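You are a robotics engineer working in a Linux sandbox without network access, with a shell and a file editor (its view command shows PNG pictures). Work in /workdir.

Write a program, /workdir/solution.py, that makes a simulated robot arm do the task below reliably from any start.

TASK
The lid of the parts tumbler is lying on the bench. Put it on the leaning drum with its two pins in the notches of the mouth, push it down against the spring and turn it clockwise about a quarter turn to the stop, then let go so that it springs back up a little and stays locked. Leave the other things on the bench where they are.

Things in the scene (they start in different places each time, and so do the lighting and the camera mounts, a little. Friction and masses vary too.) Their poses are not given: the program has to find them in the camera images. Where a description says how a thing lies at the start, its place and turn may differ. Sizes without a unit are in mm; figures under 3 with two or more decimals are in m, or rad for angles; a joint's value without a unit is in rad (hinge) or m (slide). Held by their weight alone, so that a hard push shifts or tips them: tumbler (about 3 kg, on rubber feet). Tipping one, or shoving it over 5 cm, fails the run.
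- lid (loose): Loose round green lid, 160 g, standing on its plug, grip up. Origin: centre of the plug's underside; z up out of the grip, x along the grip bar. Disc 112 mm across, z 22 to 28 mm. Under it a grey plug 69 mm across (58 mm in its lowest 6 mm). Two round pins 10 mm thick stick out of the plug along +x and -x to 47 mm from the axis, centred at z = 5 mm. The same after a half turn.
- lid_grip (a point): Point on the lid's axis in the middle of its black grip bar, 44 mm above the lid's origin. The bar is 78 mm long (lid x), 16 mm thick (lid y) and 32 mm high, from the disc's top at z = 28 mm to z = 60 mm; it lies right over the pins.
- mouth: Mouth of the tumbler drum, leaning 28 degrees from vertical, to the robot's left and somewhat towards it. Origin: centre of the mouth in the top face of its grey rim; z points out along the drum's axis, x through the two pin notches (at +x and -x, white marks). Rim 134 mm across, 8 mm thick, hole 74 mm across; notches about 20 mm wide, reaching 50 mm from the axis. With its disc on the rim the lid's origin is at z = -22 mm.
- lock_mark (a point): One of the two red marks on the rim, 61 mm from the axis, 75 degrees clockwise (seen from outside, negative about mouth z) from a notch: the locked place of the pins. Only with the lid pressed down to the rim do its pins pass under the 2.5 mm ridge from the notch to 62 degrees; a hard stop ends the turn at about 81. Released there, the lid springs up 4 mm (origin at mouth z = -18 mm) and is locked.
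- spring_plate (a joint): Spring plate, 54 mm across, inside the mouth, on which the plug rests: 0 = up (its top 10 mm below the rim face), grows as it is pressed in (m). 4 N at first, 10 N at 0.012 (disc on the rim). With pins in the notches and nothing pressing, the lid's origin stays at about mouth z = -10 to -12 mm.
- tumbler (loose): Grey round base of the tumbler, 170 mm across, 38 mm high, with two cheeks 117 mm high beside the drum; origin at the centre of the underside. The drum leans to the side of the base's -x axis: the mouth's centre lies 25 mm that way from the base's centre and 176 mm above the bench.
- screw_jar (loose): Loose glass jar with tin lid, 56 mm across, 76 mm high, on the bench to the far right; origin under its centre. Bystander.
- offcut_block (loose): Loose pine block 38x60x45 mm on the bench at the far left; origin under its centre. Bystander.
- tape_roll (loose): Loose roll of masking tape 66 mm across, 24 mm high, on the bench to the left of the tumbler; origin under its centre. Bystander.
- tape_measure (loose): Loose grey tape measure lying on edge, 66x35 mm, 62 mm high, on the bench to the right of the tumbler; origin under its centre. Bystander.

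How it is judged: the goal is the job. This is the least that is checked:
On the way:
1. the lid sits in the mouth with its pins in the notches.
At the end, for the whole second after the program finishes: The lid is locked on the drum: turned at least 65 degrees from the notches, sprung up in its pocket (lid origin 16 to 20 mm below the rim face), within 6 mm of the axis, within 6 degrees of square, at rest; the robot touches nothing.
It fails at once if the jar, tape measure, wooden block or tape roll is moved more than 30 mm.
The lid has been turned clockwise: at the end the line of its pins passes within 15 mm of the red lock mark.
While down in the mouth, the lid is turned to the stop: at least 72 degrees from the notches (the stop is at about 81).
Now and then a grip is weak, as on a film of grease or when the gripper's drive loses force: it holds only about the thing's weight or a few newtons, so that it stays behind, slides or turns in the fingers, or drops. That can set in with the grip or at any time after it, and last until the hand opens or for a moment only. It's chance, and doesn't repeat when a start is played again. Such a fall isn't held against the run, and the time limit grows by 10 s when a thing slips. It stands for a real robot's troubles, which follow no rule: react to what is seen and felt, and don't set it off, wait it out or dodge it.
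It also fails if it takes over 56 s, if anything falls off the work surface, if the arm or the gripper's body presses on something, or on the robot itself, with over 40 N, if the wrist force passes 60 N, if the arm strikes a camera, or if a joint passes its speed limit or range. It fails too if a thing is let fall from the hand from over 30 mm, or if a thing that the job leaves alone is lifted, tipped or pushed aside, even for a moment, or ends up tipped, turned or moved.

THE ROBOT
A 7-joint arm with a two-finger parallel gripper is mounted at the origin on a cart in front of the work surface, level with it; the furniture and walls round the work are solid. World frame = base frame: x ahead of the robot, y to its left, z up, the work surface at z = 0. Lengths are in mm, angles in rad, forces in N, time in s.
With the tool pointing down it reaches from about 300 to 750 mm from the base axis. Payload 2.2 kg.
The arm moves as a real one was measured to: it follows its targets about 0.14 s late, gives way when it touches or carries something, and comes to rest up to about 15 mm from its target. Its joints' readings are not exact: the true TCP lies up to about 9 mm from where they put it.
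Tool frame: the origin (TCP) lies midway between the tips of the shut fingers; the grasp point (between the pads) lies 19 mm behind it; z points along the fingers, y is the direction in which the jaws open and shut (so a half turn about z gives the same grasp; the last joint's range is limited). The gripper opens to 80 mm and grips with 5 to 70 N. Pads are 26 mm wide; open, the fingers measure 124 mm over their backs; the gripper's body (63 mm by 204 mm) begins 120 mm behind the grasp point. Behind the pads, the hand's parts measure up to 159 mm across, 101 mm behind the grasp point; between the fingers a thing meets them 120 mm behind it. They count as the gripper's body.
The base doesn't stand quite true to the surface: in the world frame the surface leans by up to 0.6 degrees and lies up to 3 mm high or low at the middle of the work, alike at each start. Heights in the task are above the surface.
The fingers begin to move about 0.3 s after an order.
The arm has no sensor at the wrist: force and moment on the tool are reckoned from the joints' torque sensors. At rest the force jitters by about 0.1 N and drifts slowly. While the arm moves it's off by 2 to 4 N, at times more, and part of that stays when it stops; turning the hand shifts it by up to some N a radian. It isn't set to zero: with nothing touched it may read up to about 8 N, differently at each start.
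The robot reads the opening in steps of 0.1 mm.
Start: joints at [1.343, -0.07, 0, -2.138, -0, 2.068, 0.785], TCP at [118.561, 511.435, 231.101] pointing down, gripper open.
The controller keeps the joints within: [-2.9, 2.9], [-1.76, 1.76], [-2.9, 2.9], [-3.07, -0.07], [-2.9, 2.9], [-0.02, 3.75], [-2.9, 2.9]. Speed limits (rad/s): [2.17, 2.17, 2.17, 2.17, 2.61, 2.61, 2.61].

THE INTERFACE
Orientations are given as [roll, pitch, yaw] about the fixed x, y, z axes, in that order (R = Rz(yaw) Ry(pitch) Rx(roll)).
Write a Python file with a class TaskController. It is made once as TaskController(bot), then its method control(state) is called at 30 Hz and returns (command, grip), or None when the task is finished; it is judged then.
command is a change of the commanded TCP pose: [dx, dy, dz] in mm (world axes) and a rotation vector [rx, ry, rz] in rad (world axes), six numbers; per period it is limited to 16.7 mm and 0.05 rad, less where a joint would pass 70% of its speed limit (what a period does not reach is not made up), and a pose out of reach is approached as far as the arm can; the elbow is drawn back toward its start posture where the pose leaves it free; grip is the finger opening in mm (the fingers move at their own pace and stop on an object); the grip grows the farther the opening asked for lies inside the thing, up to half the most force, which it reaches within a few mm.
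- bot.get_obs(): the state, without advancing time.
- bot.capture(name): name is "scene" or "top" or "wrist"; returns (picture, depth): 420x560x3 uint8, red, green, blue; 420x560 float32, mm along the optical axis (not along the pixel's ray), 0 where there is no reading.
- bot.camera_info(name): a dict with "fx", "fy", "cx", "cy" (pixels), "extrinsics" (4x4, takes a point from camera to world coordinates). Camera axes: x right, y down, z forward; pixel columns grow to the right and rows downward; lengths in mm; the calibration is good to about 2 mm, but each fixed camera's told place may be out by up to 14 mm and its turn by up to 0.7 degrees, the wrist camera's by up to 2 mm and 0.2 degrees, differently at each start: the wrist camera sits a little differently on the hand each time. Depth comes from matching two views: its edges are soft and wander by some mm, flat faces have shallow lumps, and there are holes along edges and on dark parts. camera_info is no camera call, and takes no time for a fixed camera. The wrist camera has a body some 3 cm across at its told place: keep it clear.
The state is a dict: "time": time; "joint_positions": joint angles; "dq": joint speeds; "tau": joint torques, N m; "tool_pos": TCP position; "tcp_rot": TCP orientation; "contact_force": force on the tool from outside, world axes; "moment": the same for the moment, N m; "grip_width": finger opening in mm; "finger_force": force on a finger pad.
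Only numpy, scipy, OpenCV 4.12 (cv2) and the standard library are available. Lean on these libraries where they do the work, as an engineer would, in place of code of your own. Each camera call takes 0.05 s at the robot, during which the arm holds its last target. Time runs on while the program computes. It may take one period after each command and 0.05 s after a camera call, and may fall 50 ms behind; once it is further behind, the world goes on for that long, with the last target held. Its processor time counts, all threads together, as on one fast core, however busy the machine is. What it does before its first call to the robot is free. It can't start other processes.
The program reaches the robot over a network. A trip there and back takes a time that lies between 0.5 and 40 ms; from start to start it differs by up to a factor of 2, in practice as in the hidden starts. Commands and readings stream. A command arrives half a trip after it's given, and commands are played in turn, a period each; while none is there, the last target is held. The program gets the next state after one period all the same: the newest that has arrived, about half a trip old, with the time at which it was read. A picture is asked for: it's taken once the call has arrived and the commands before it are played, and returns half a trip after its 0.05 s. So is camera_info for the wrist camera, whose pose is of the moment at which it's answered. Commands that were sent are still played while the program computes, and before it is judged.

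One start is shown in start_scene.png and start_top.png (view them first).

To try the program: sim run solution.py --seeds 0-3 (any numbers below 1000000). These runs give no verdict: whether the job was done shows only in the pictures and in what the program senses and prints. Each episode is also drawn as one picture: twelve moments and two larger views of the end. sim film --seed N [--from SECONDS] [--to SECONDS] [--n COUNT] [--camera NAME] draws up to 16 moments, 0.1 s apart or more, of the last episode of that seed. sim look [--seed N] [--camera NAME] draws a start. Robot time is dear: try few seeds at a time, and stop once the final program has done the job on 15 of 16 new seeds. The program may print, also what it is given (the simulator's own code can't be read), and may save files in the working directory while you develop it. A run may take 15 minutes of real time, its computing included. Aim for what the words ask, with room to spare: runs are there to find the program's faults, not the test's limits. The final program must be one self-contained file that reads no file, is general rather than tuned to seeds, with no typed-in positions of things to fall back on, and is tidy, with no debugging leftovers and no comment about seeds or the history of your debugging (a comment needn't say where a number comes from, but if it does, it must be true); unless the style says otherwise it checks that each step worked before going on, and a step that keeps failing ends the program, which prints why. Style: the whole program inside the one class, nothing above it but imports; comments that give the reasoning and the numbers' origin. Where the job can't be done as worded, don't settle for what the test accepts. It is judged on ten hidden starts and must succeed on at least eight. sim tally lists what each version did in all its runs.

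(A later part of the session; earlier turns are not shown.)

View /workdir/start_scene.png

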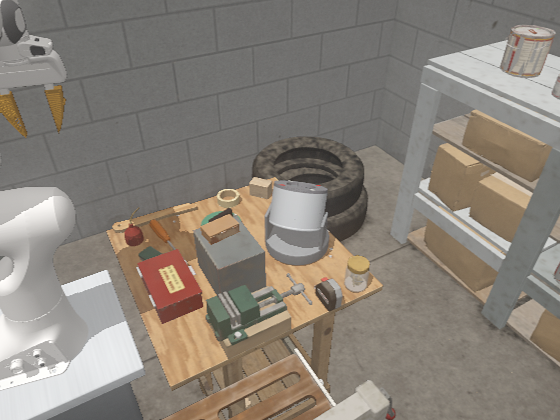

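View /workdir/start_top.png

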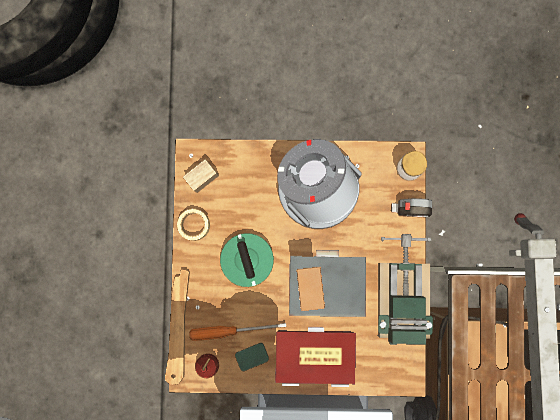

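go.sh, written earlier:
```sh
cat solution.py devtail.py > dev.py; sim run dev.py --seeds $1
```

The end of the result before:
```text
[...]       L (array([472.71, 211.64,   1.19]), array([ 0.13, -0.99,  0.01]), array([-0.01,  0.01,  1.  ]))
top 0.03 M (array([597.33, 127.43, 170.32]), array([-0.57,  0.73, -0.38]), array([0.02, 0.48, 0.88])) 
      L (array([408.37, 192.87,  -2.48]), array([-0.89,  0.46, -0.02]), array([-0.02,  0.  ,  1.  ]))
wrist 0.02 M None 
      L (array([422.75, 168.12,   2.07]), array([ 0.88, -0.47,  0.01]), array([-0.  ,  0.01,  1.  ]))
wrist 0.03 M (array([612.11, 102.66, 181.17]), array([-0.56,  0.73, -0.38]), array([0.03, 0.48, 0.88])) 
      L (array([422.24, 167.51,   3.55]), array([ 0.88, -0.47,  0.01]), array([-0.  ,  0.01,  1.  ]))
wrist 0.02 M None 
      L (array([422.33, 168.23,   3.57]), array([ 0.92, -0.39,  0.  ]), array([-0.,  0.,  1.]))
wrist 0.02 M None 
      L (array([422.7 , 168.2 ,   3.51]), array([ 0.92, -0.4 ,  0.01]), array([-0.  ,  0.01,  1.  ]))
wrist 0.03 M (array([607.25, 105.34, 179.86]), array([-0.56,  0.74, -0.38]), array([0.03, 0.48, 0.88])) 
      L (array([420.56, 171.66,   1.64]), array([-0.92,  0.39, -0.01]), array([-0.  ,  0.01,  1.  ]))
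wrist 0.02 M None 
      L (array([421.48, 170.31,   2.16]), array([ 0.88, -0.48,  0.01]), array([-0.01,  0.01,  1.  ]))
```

```bash
cd /workdir; python3 - <<'E'
s=open('solution.py').read()
s=s.replace('''            centre = origin + disc[:3, :2] @ centre
''','''            centre = origin + disc[:3, :2] @ centre
            # Other green things, such as the vice, are not flat or not of this size.
            spokes = view.points[face] - centre
            on_disc = (np.abs(spokes @ normal) < 7) & (np.linalg.norm(spokes, axis=1) < 60)
            if on_disc.mean() < 0.85:
                continue
''')
s=s.replace('''                             self.mouth @ self.pose((0, 0, 30)) @ self.hold)
''','''                             self.mouth @ self.pose((-55, 0, 28)) @ self.hold)
        yield from self.settle(3.0, 1.0)
        m = self.find_mouth(self.look("wrist"))
        print('with lid', None if m is None else (np.linalg.inv(self.mouth) @ m)[:3].round(3).tolist())
        if m is not None: self.mouth = m
        yield from self.move(self.mouth @ self.pose((0, 0, 20)) @ self.hold, speed=90)
''')
s=s.replace('''            self.tare()
            search''','''            self.tare()
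            self.measure_hold()
            search''')
open('solution.py','w').write(s)
E
python3 t1.py | head -10; sh go.sh 1-3
cat > v6.py <<'E'
import pickle,sys,numpy as np,cv2
from pl import plot
from scipy.spatial.transform import Rotation as Rot
log,caps=pickle.load(open(sys.argv[1],'rb'))
t0=float(sys.argv[2]) if len(sys.argv)>2 else 0;t1=float(sys.argv[3]) if len(sys.argv)>3 else 99
log=[l for l in log if t0<=l['st']['time']<=t1]
t=[l['st']['time'] for l in log];A=lambda f:np.array([f(l) for l in log])
Rm=log[-1]['mouth'][:3,:3]
def loc(l):
    m=np.linalg.inv(l['mouth'])@l['tool']@(np.linalg.inv(l['hold']) if l['hold'] is not None else np.diag([1,-1,-1,1.])@np.array([[1,0,0,0],[0,1,0,0],[0,0,1,-32],[0,0,0,1]]))
    return np.r_[m[:3,3],np.degrees(m[:2,2]),-np.degrees(np.arctan2(m[1,0],m[0,0]))]
L=A(loc)
plot(t,[('err(mouth)',np.clip(A(lambda l:(l['tool']-l['ref'])[:3,3]@Rm),-12,12)),('rerr',np.clip(A(lambda l:np.degrees(Rot.from_matrix(l['tool'][:3,:3]@l['ref'][:3,:3].T).as_rotvec())@Rm),-4,4)),('lid xyz',np.clip(L[:,:3],-26,12)),('turn',np.clip(L[:,5],-10,100)),('F',A(lambda l:l['F']@Rm)),('M',A(lambda l:l['M']@Rm)),('w,ff',A(lambda l:[l['st']['grip_width'],l['st']['finger_force']]))],'a.png',H=190)
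ims=[c[1][...,::-1].copy() for c in caps]
for i,c in zip(ims,caps):cv2.putText(i,'%.1f'%c[4]['time'],(5,20),0,.7,(0,255,255),2)
ims=ims[-16:];ims+=[ims[0]*0]*(-len(ims)%4)
cv2.imwrite('b.png',np.vstack([np.hstack(ims[k:k+4]) for k in range(0,len(ims),4)]))
E
```

```text
top 0.08 M (array([609.24, -41.94, 185.75]), array([-0.33,  0.86, -0.38]), array([0.18, 0.45, 0.88])) 
      L None
top 0.06 M (array([597.4 , 127.46, 171.14]), array([-0.57,  0.73, -0.37]), array([0.04, 0.48, 0.88])) 
      L None
top 0.05 M (array([634.32,  -8.91, 179.73]), array([ 0.09,  0.92, -0.38]), array([0.36, 0.33, 0.87])) 
      L None
top 0.05 M (array([620.35,  -1.59, 184.02]), array([ 0.02,  0.92, -0.4 ]), array([0.33, 0.37, 0.87])) 
      L None
top 0.05 M (array([620.42,  -1.55, 183.77]), array([ 0.01,  0.92, -0.4 ]), array([0.36, 0.37, 0.86])) 
      L None
seed 1: stopped at 4.98 s: the program stopped with an error, or used up its computing time (4.98 s, 0.07 s of it while the program computed)
  peaks (forces smoothed over 0.04 s; joint_speed as a share of its limit): {'wrist_N': 1.07, 'joint_speed': 0.36}
  printed:
    Traceback (most recent call last):
      File "/workdir/dev.py", line 530, in control
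        try:r=super().control(st)
              ~~~~~~~~~~~~~~~^^^^
      File "/workdir/dev.py", line 69, in control
        next(self.job)
        ~~~~^^^^^^^^^^
      File "/workdir/dev.py", line 495, in run
        lid = yield from self.inspect_lid(lid)
              ^^^^^^^^^^^^^^^^^^^^^^^^^^^^^^^^
      File "/workdir/dev.py", line 370, in inspect_lid
        guess = self.within_wrist_range(guess)
      File "/workdir/dev.py", line 146, in within_wrist_range
        left = np.cross((0, 0, 1), frame[:3, 3])
                                   ~~~~~^^^^^^^
    TypeError: 'NoneType' object is not subscriptable
seed 2: stopped at 4.40 s: the program stopped with an error, or used up its computing time (4.4 s)
  peaks (forces smoothed over 0.04 s; joint_speed as a share of its limit): {'wrist_N': 1.3, 'joint_speed': 0.46}
  printed:
    Traceback (most recent call last):
      File "/workdir/dev.py", line 530, in control
        try:r=super().control(st)
              ~~~~~~~~~~~~~~~^^^^
      File "/workdir/dev.py", line 69, in control
        next(self.job)
        ~~~~^^^^^^^^^^
      File "/workdir/dev.py", line 495, in run
        lid = yield from self.inspect_lid(lid)
              ^^^^^^^^^^^^^^^^^^^^^^^^^^^^^^^^
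      File "/workdir/dev.py", line 370, in inspect_lid
        guess = self.within_wrist_range(guess)
      File "/workdir/dev.py", line 146, in within_wrist_range
        left = np.cross((0, 0, 1), frame[:3, 3])
                                   ~~~~~^^^^^^^
    TypeError: 'NoneType' object is not subscriptable
seed 3: stopped at 4.15 s: the program stopped with an error, or used up its computing time (4.15 s, 0.05 s of it while the program computed)
  peaks (forces smoothed over 0.04 s; joint_speed as a share of its limit): {'wrist_N': 1.27, 'joint_speed': 0.32}
  printed:
    Traceback (most recent call last):
      File "/workdir/dev.py", line 530, in control
        try:r=super().control(st)
              ~~~~~~~~~~~~~~~^^^^
      File "/workdir/dev.py", line 69, in control
        next(self.job)
        ~~~~^^^^^^^^^^
      File "/workdir/dev.py", line 495, in run
        lid = yield from self.inspect_lid(lid)
              ^^^^^^^^^^^^^^^^^^^^^^^^^^^^^^^^
      File "/workdir/dev.py", line 370, in inspect_lid
        guess = self.within_wrist_range(guess)
      File "/workdir/dev.py", line 146, in within_wrist_range
        left = np.cross((0, 0, 1), frame[:3, 3])
                                   ~~~~~^^^^^^^
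    TypeError: 'NoneType' object is not subscriptable
seed 1 drawn, picture: /workdir/pics/film_9_1.png
seed 2 drawn, picture: /workdir/pics/film_9_2.png
seed 3 drawn, picture: /workdir/pics/film_9_3.png
3 run
```

```bash
cd /workdir; sed 's/            if on_disc.mean() < 0.85:/            print("   share %.2f flat %.2f inside %.2f mad %.1f"%(share,on_disc.mean(),(np.linalg.norm(spokes, axis=1) < 60).mean(),np.median(abs(spokes@normal))),centre.round())\n            if 1:/' solution.py > s2.py; sed 's/from solution/from s2/' t1.py | python3 - | grep share
```

```text
   share 1.00 flat 0.80 inside 1.00 mad 3.1 [429. 153.  37.]
   share 0.47 flat 0.34 inside 0.93 mad 10.4 [ 338. -181.  108.]
   share 1.00 flat 0.81 inside 1.00 mad 3.1 [408. 193.  25.]
   share 0.53 flat 0.37 inside 0.84 mad 9.3 [ 362. -166.   98.]
   share 1.00 flat 0.82 inside 0.99 mad 3.1 [503. 238.  33.]
   share 0.44 flat 0.27 inside 0.83 mad 10.9 [ 348. -165.  104.]
   share 1.00 flat 0.77 inside 0.99 mad 3.2 [480. 223.  35.]
   share 0.53 flat 0.26 inside 0.84 mad 11.4 [ 368. -167.  101.]
   share 1.00 flat 0.80 inside 1.00 mad 3.1 [480. 223.  35.]
   share 0.64 flat 0.95 inside 0.99 mad 0.7 [476. 210.  29.]
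   share 0.42 flat 0.95 inside 0.99 mad 0.7 [475. 210.  29.]
   share 0.78 flat 0.97 inside 0.99 mad 0.7 [473. 212.  28.]
   share 0.58 flat 0.97 inside 0.99 mad 0.6 [473. 212.  29.]
   share 1.00 flat 0.82 inside 1.00 mad 3.0 [408. 193.  26.]
   share 0.53 flat 0.39 inside 0.91 mad 9.3 [ 349. -152.   91.]
   share 0.56 flat 0.97 inside 1.00 mad 0.7 [423. 168.  30.]
   share 0.58 flat 0.97 inside 1.00 mad 0.7 [422. 168.  32.]
   share 0.58 flat 0.97 inside 1.00 mad 0.7 [422. 168.  32.]
   share 0.61 flat 0.96 inside 1.00 mad 0.7 [423. 168.  32.]
   share 0.72 flat 0.97 inside 0.99 mad 0.6 [420. 172.  30.]
   share 0.58 flat 0.97 inside 0.99 mad 0.6 [421. 171.  30.]
```

```bash
cd /workdir; sed -i 's/on_disc.mean() < 0.85/on_disc.mean() < 0.6/; s/if share < 0.4:/if share < 0.3:/' solution.py; python3 t1.py | head -10 | grep L; sh go.sh 1-2
```

```text
      L (array([428.47, 152.36,   8.59]), array([-0.29,  0.96, -0.01]), array([0.03, 0.01, 1.  ]))
      L (array([407.41, 192.8 ,  -2.72]), array([-0.89,  0.46,  0.01]), array([0.01, 0.01, 1.  ]))
      L (array([502.84, 237.12,   4.99]), array([-0.72, -0.7 ,  0.03]), array([0.01, 0.03, 1.  ]))
      L (array([480.16, 222.78,   7.46]), array([-0.13,  0.99,  0.  ]), array([ 0., -0.,  1.]))
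      L (array([479.53, 223.31,   7.52]), array([-0.12,  0.99,  0.03]), array([ 0.03, -0.03,  1.  ]))
seed 1: ran (25.74 s, 0.09 s of it while the program computed)
  peaks (forces smoothed over 0.04 s; joint_speed as a share of its limit): {'wrist_N': 27.72, 'joint_speed': 0.73}
  printed:
    [ 10.5 s]   hold [-2.4 -2.  32.3] n [ 0. -0.] w 13.9 ff 35.0
    [ 11.1 s]   hold [-2.5 -2.6 32.3] n [0.1 0. ] w 13.9 ff 35.0
    with lid [[1.0, -0.004, 0.001, 1.693], [0.004, 1.0, 0.002, -0.195], [-0.001, -0.002, 1.0, 0.652]]
    [ 14.4 s]   hold [-2.3 -2.6 32.4] n [0.1 0. ] w 13.9 ff 35.0
    [ 15.8 s]   hold [-2.3 -2.6 32.4] n [0.1 0. ] w 13.9 ff 35.0
    [ 18.0 s] lid pressed down
    [ 21.0 s] turned to 89.2 degrees
    namespace(z=np.float64(-18.875325324133684), off=np.float64(1.186774660188502), tilt=np.float64(0.04314948435733208), turn=np.float64(1.4594332342319252), inside=np.True_) namespace(z=np.float64(-18.03998320344641), off=np.float64(0.246146340982473), tilt=np.float64(0.0011843794839539992), turn=np.float64(1.3756479124290668), inside=np.True_) False
    data/r_1799214732324792.pkl
seed 2: ran (18.17 s)
  peaks (forces smoothed over 0.04 s; joint_speed as a share of its limit): {'wrist_N': 29.4, 'joint_speed': 0.74}
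  printed:
    [  8.8 s]   hold [ 0.7 -0.8 29.8] n [-0.1 -0.1] w 14.0 ff 35.0
    [  9.4 s]   hold [ 0.7 -0.8 29.8] n [-0.1 -0.1] w 14.0 ff 35.0
    with lid [[1.0, -0.006, 0.003, 0.202], [0.006, 1.0, 0.001, -1.16], [-0.003, -0.001, 1.0, -1.375]]
    [ 12.9 s] the lid is not seen in the hand
    namespace(z=np.float64(-0.9949576767087933), off=np.float64(22.501447534463313), tilt=np.float64(0.23725098165386627), turn=np.float64(0.05047199346057063), inside=np.False_) namespace(z=np.float64(-0.9949576767087933), off=np.float64(22.501447534463313), tilt=np.float64(0.23725098165386627), turn=np.float64(0.05047199346057063), inside=np.False_) True
    data/r_1799214732256826.pkl
seed 1 drawn, picture: /workdir/pics/film_11_1.png
seed 2 drawn, picture: /workdir/pics/film_11_2.png
2 run
```

```bash
cd /workdir; python3 v6.py data/r_1799214732256826.pkl; cp b.png c.png; cp a.png d.png; python3 v6.py data/r_1799214732324792.pkl
```

View /workdir/a.png

View /workdir/b.png

View /workdir/c.png

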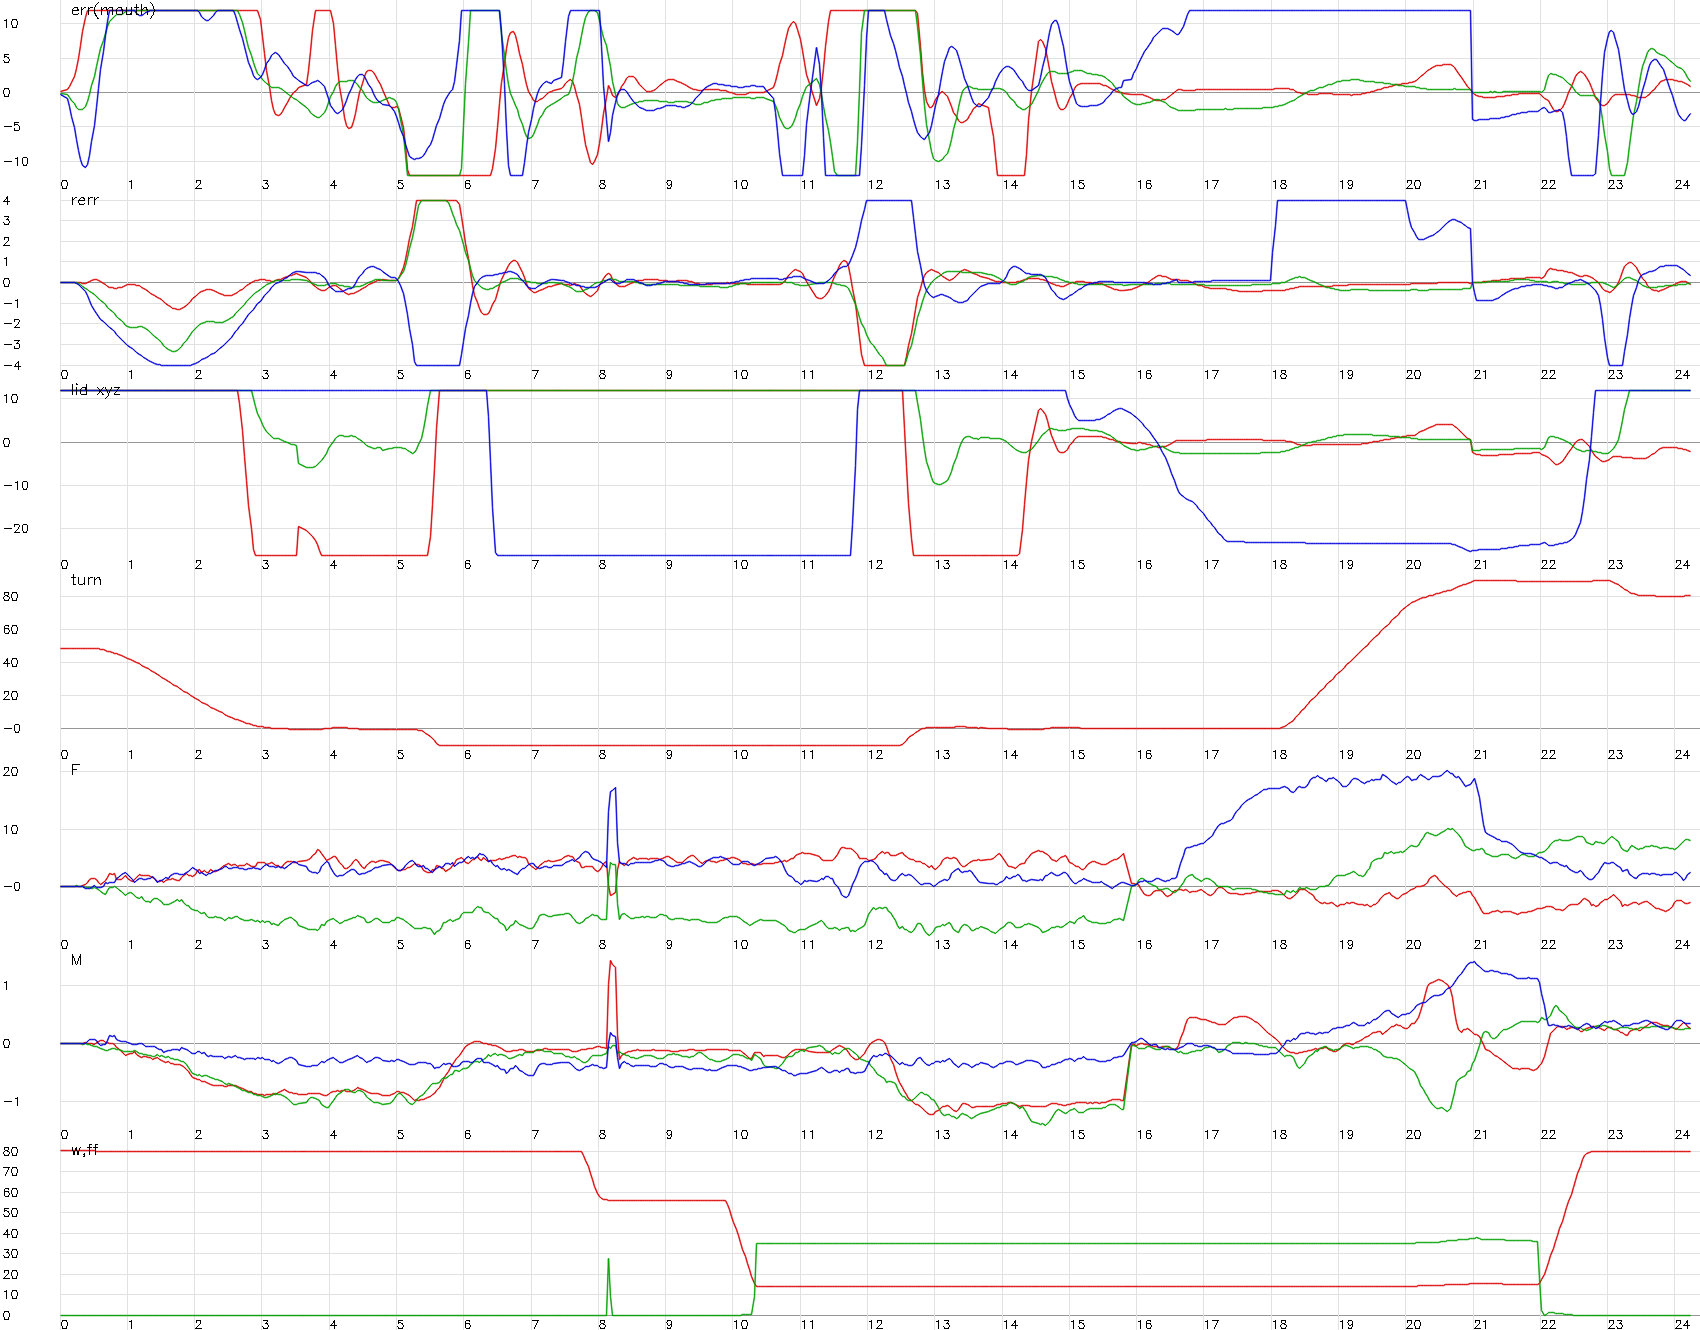

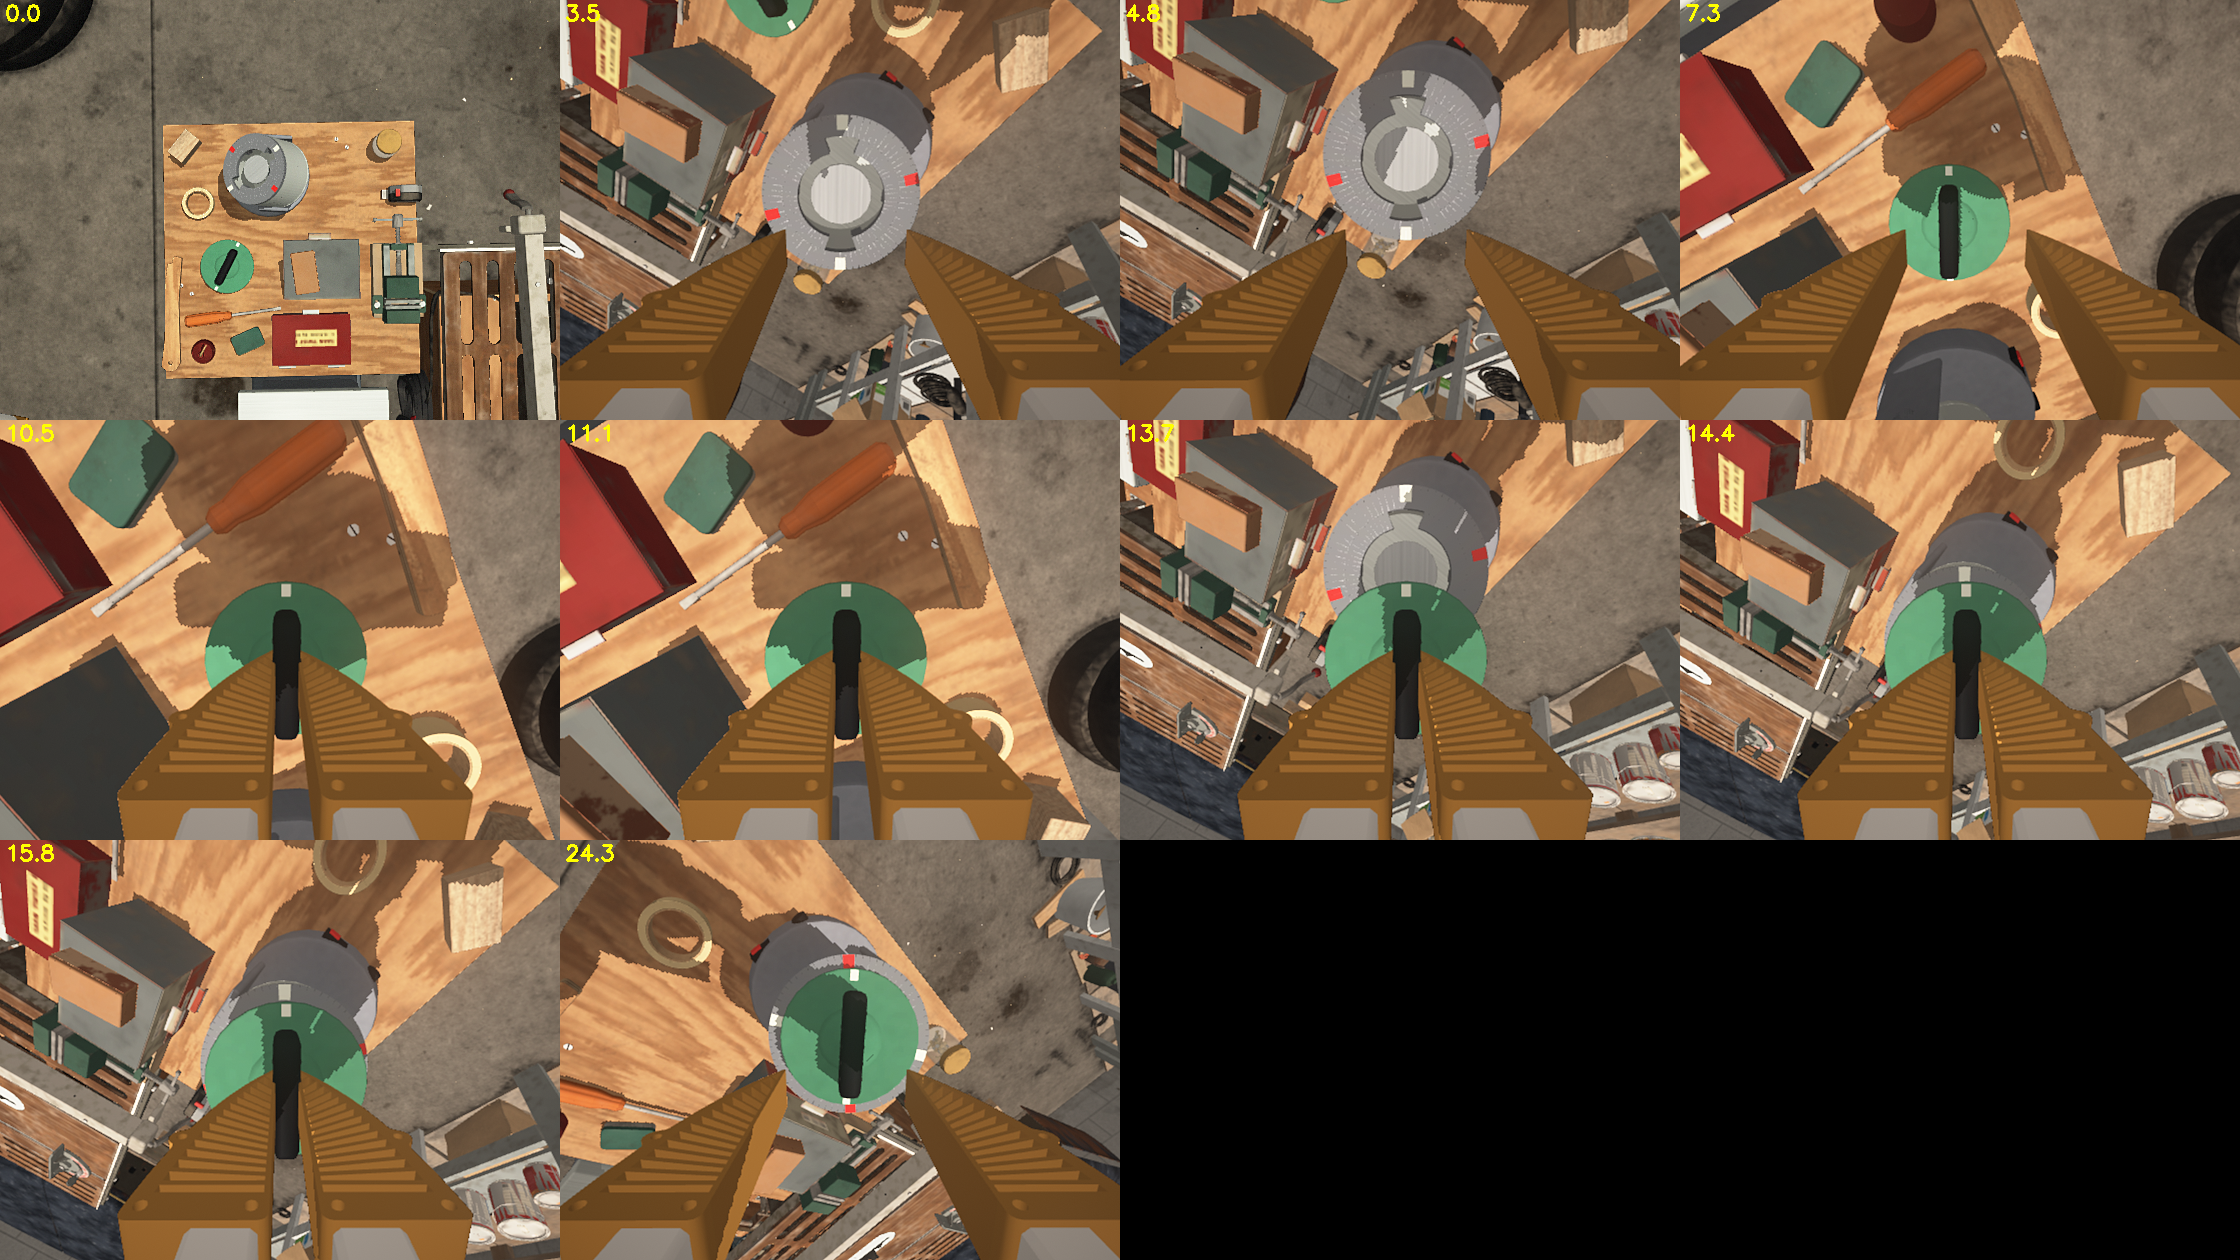

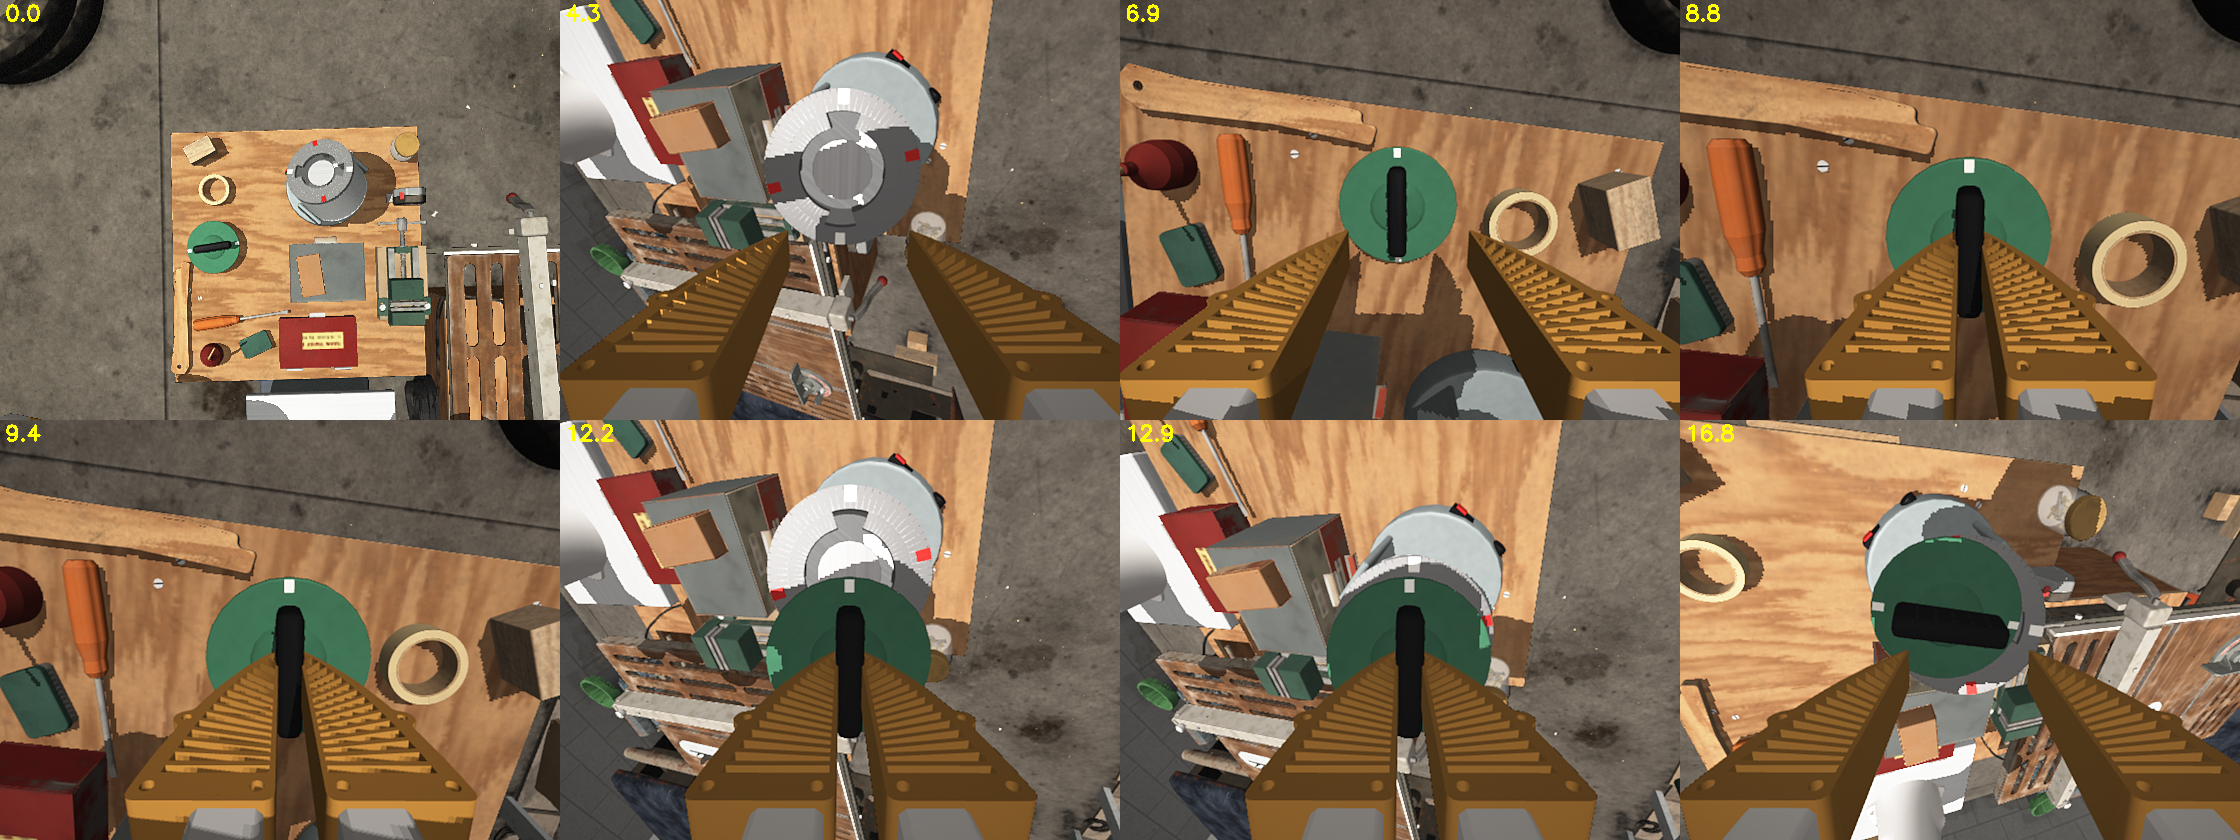

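```bash
cd /workdir; sed 's/            if share < 0.3:/            print("   share %.2f"%share,face.sum(),normal,origin)\n            if share < 0.3:/; s/            if len(bar) \*/            print("   bar",len(bar),on_disc.mean())\n            if len(bar) */' solution.py > s2.py; cat > t2.py <<'E'
import pickle,glob,numpy as np,cv2
from s2 import TaskController as T
np.set_printoptions(precision=2,suppress=True,linewidth=150)
class B:
    def capture(s,n):return s.c[1],s.c[2]
    def camera_info(s,n):return s.c[3]
b=B();t=T(b);o=[]
for c in pickle.load(open('data/r_1799214732256826.pkl','rb'))[1][4:]:
    b.c=c;v=t.look(c[0]);print(c[4]['time'],t.find_lid(v) is None)
    im=c[1][...,::-1].copy();im[v.green]=(0,255,0);im[v.black]=(255,0,0);im[v.red]=(0,0,255);o.append(im)
    print(c[1][175,250],c[1][200,290],c[1][290,290])
cv2.imwrite('a.png',np.hstack(o))
E
python3 t2.py
```

View /workdir/a.png

```text
   share 0.56 10319 [-0.01  0.    1.  ] [474.18 238.28  73.64]
   bar 3213 0.9731563135962787
9.425 False
[ 64 114  83] [23 23 24] [21 21 22]
   share 0.25 12374 [ 0.   -0.68  0.73] [584.63 -48.26 218.85]
   share 0.14 901 [-0.01  0.01  1.  ] [267.22 116.79  14.84]
   share 0.00 704 [ 0.02 -0.02  1.  ] [-1941.02 -1381.18  -580.94]
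12.15 True
[43 74 55] [17 17 18] [17 17 18]
   share 0.25 12167 [ 0.04 -0.54  0.84] [584.26  -2.36 195.35]
   share 0.19 1315 [-0.    0.02  1.  ] [265.48 130.67  11.69]
   share 0.00 781 [0.01 0.02 1.  ] [-1925.95 -1385.93  -573.57]
12.8667 True
[45 77 57] [19 18 19] [17 18 18]
   share 0.69 12334 [0.13 0.23 0.96] [634.11   9.53 193.75]
   bar 3844 0.9797308253607913
16.7833 False
[43 73 56] [18 18 18] [133 135 131]
```

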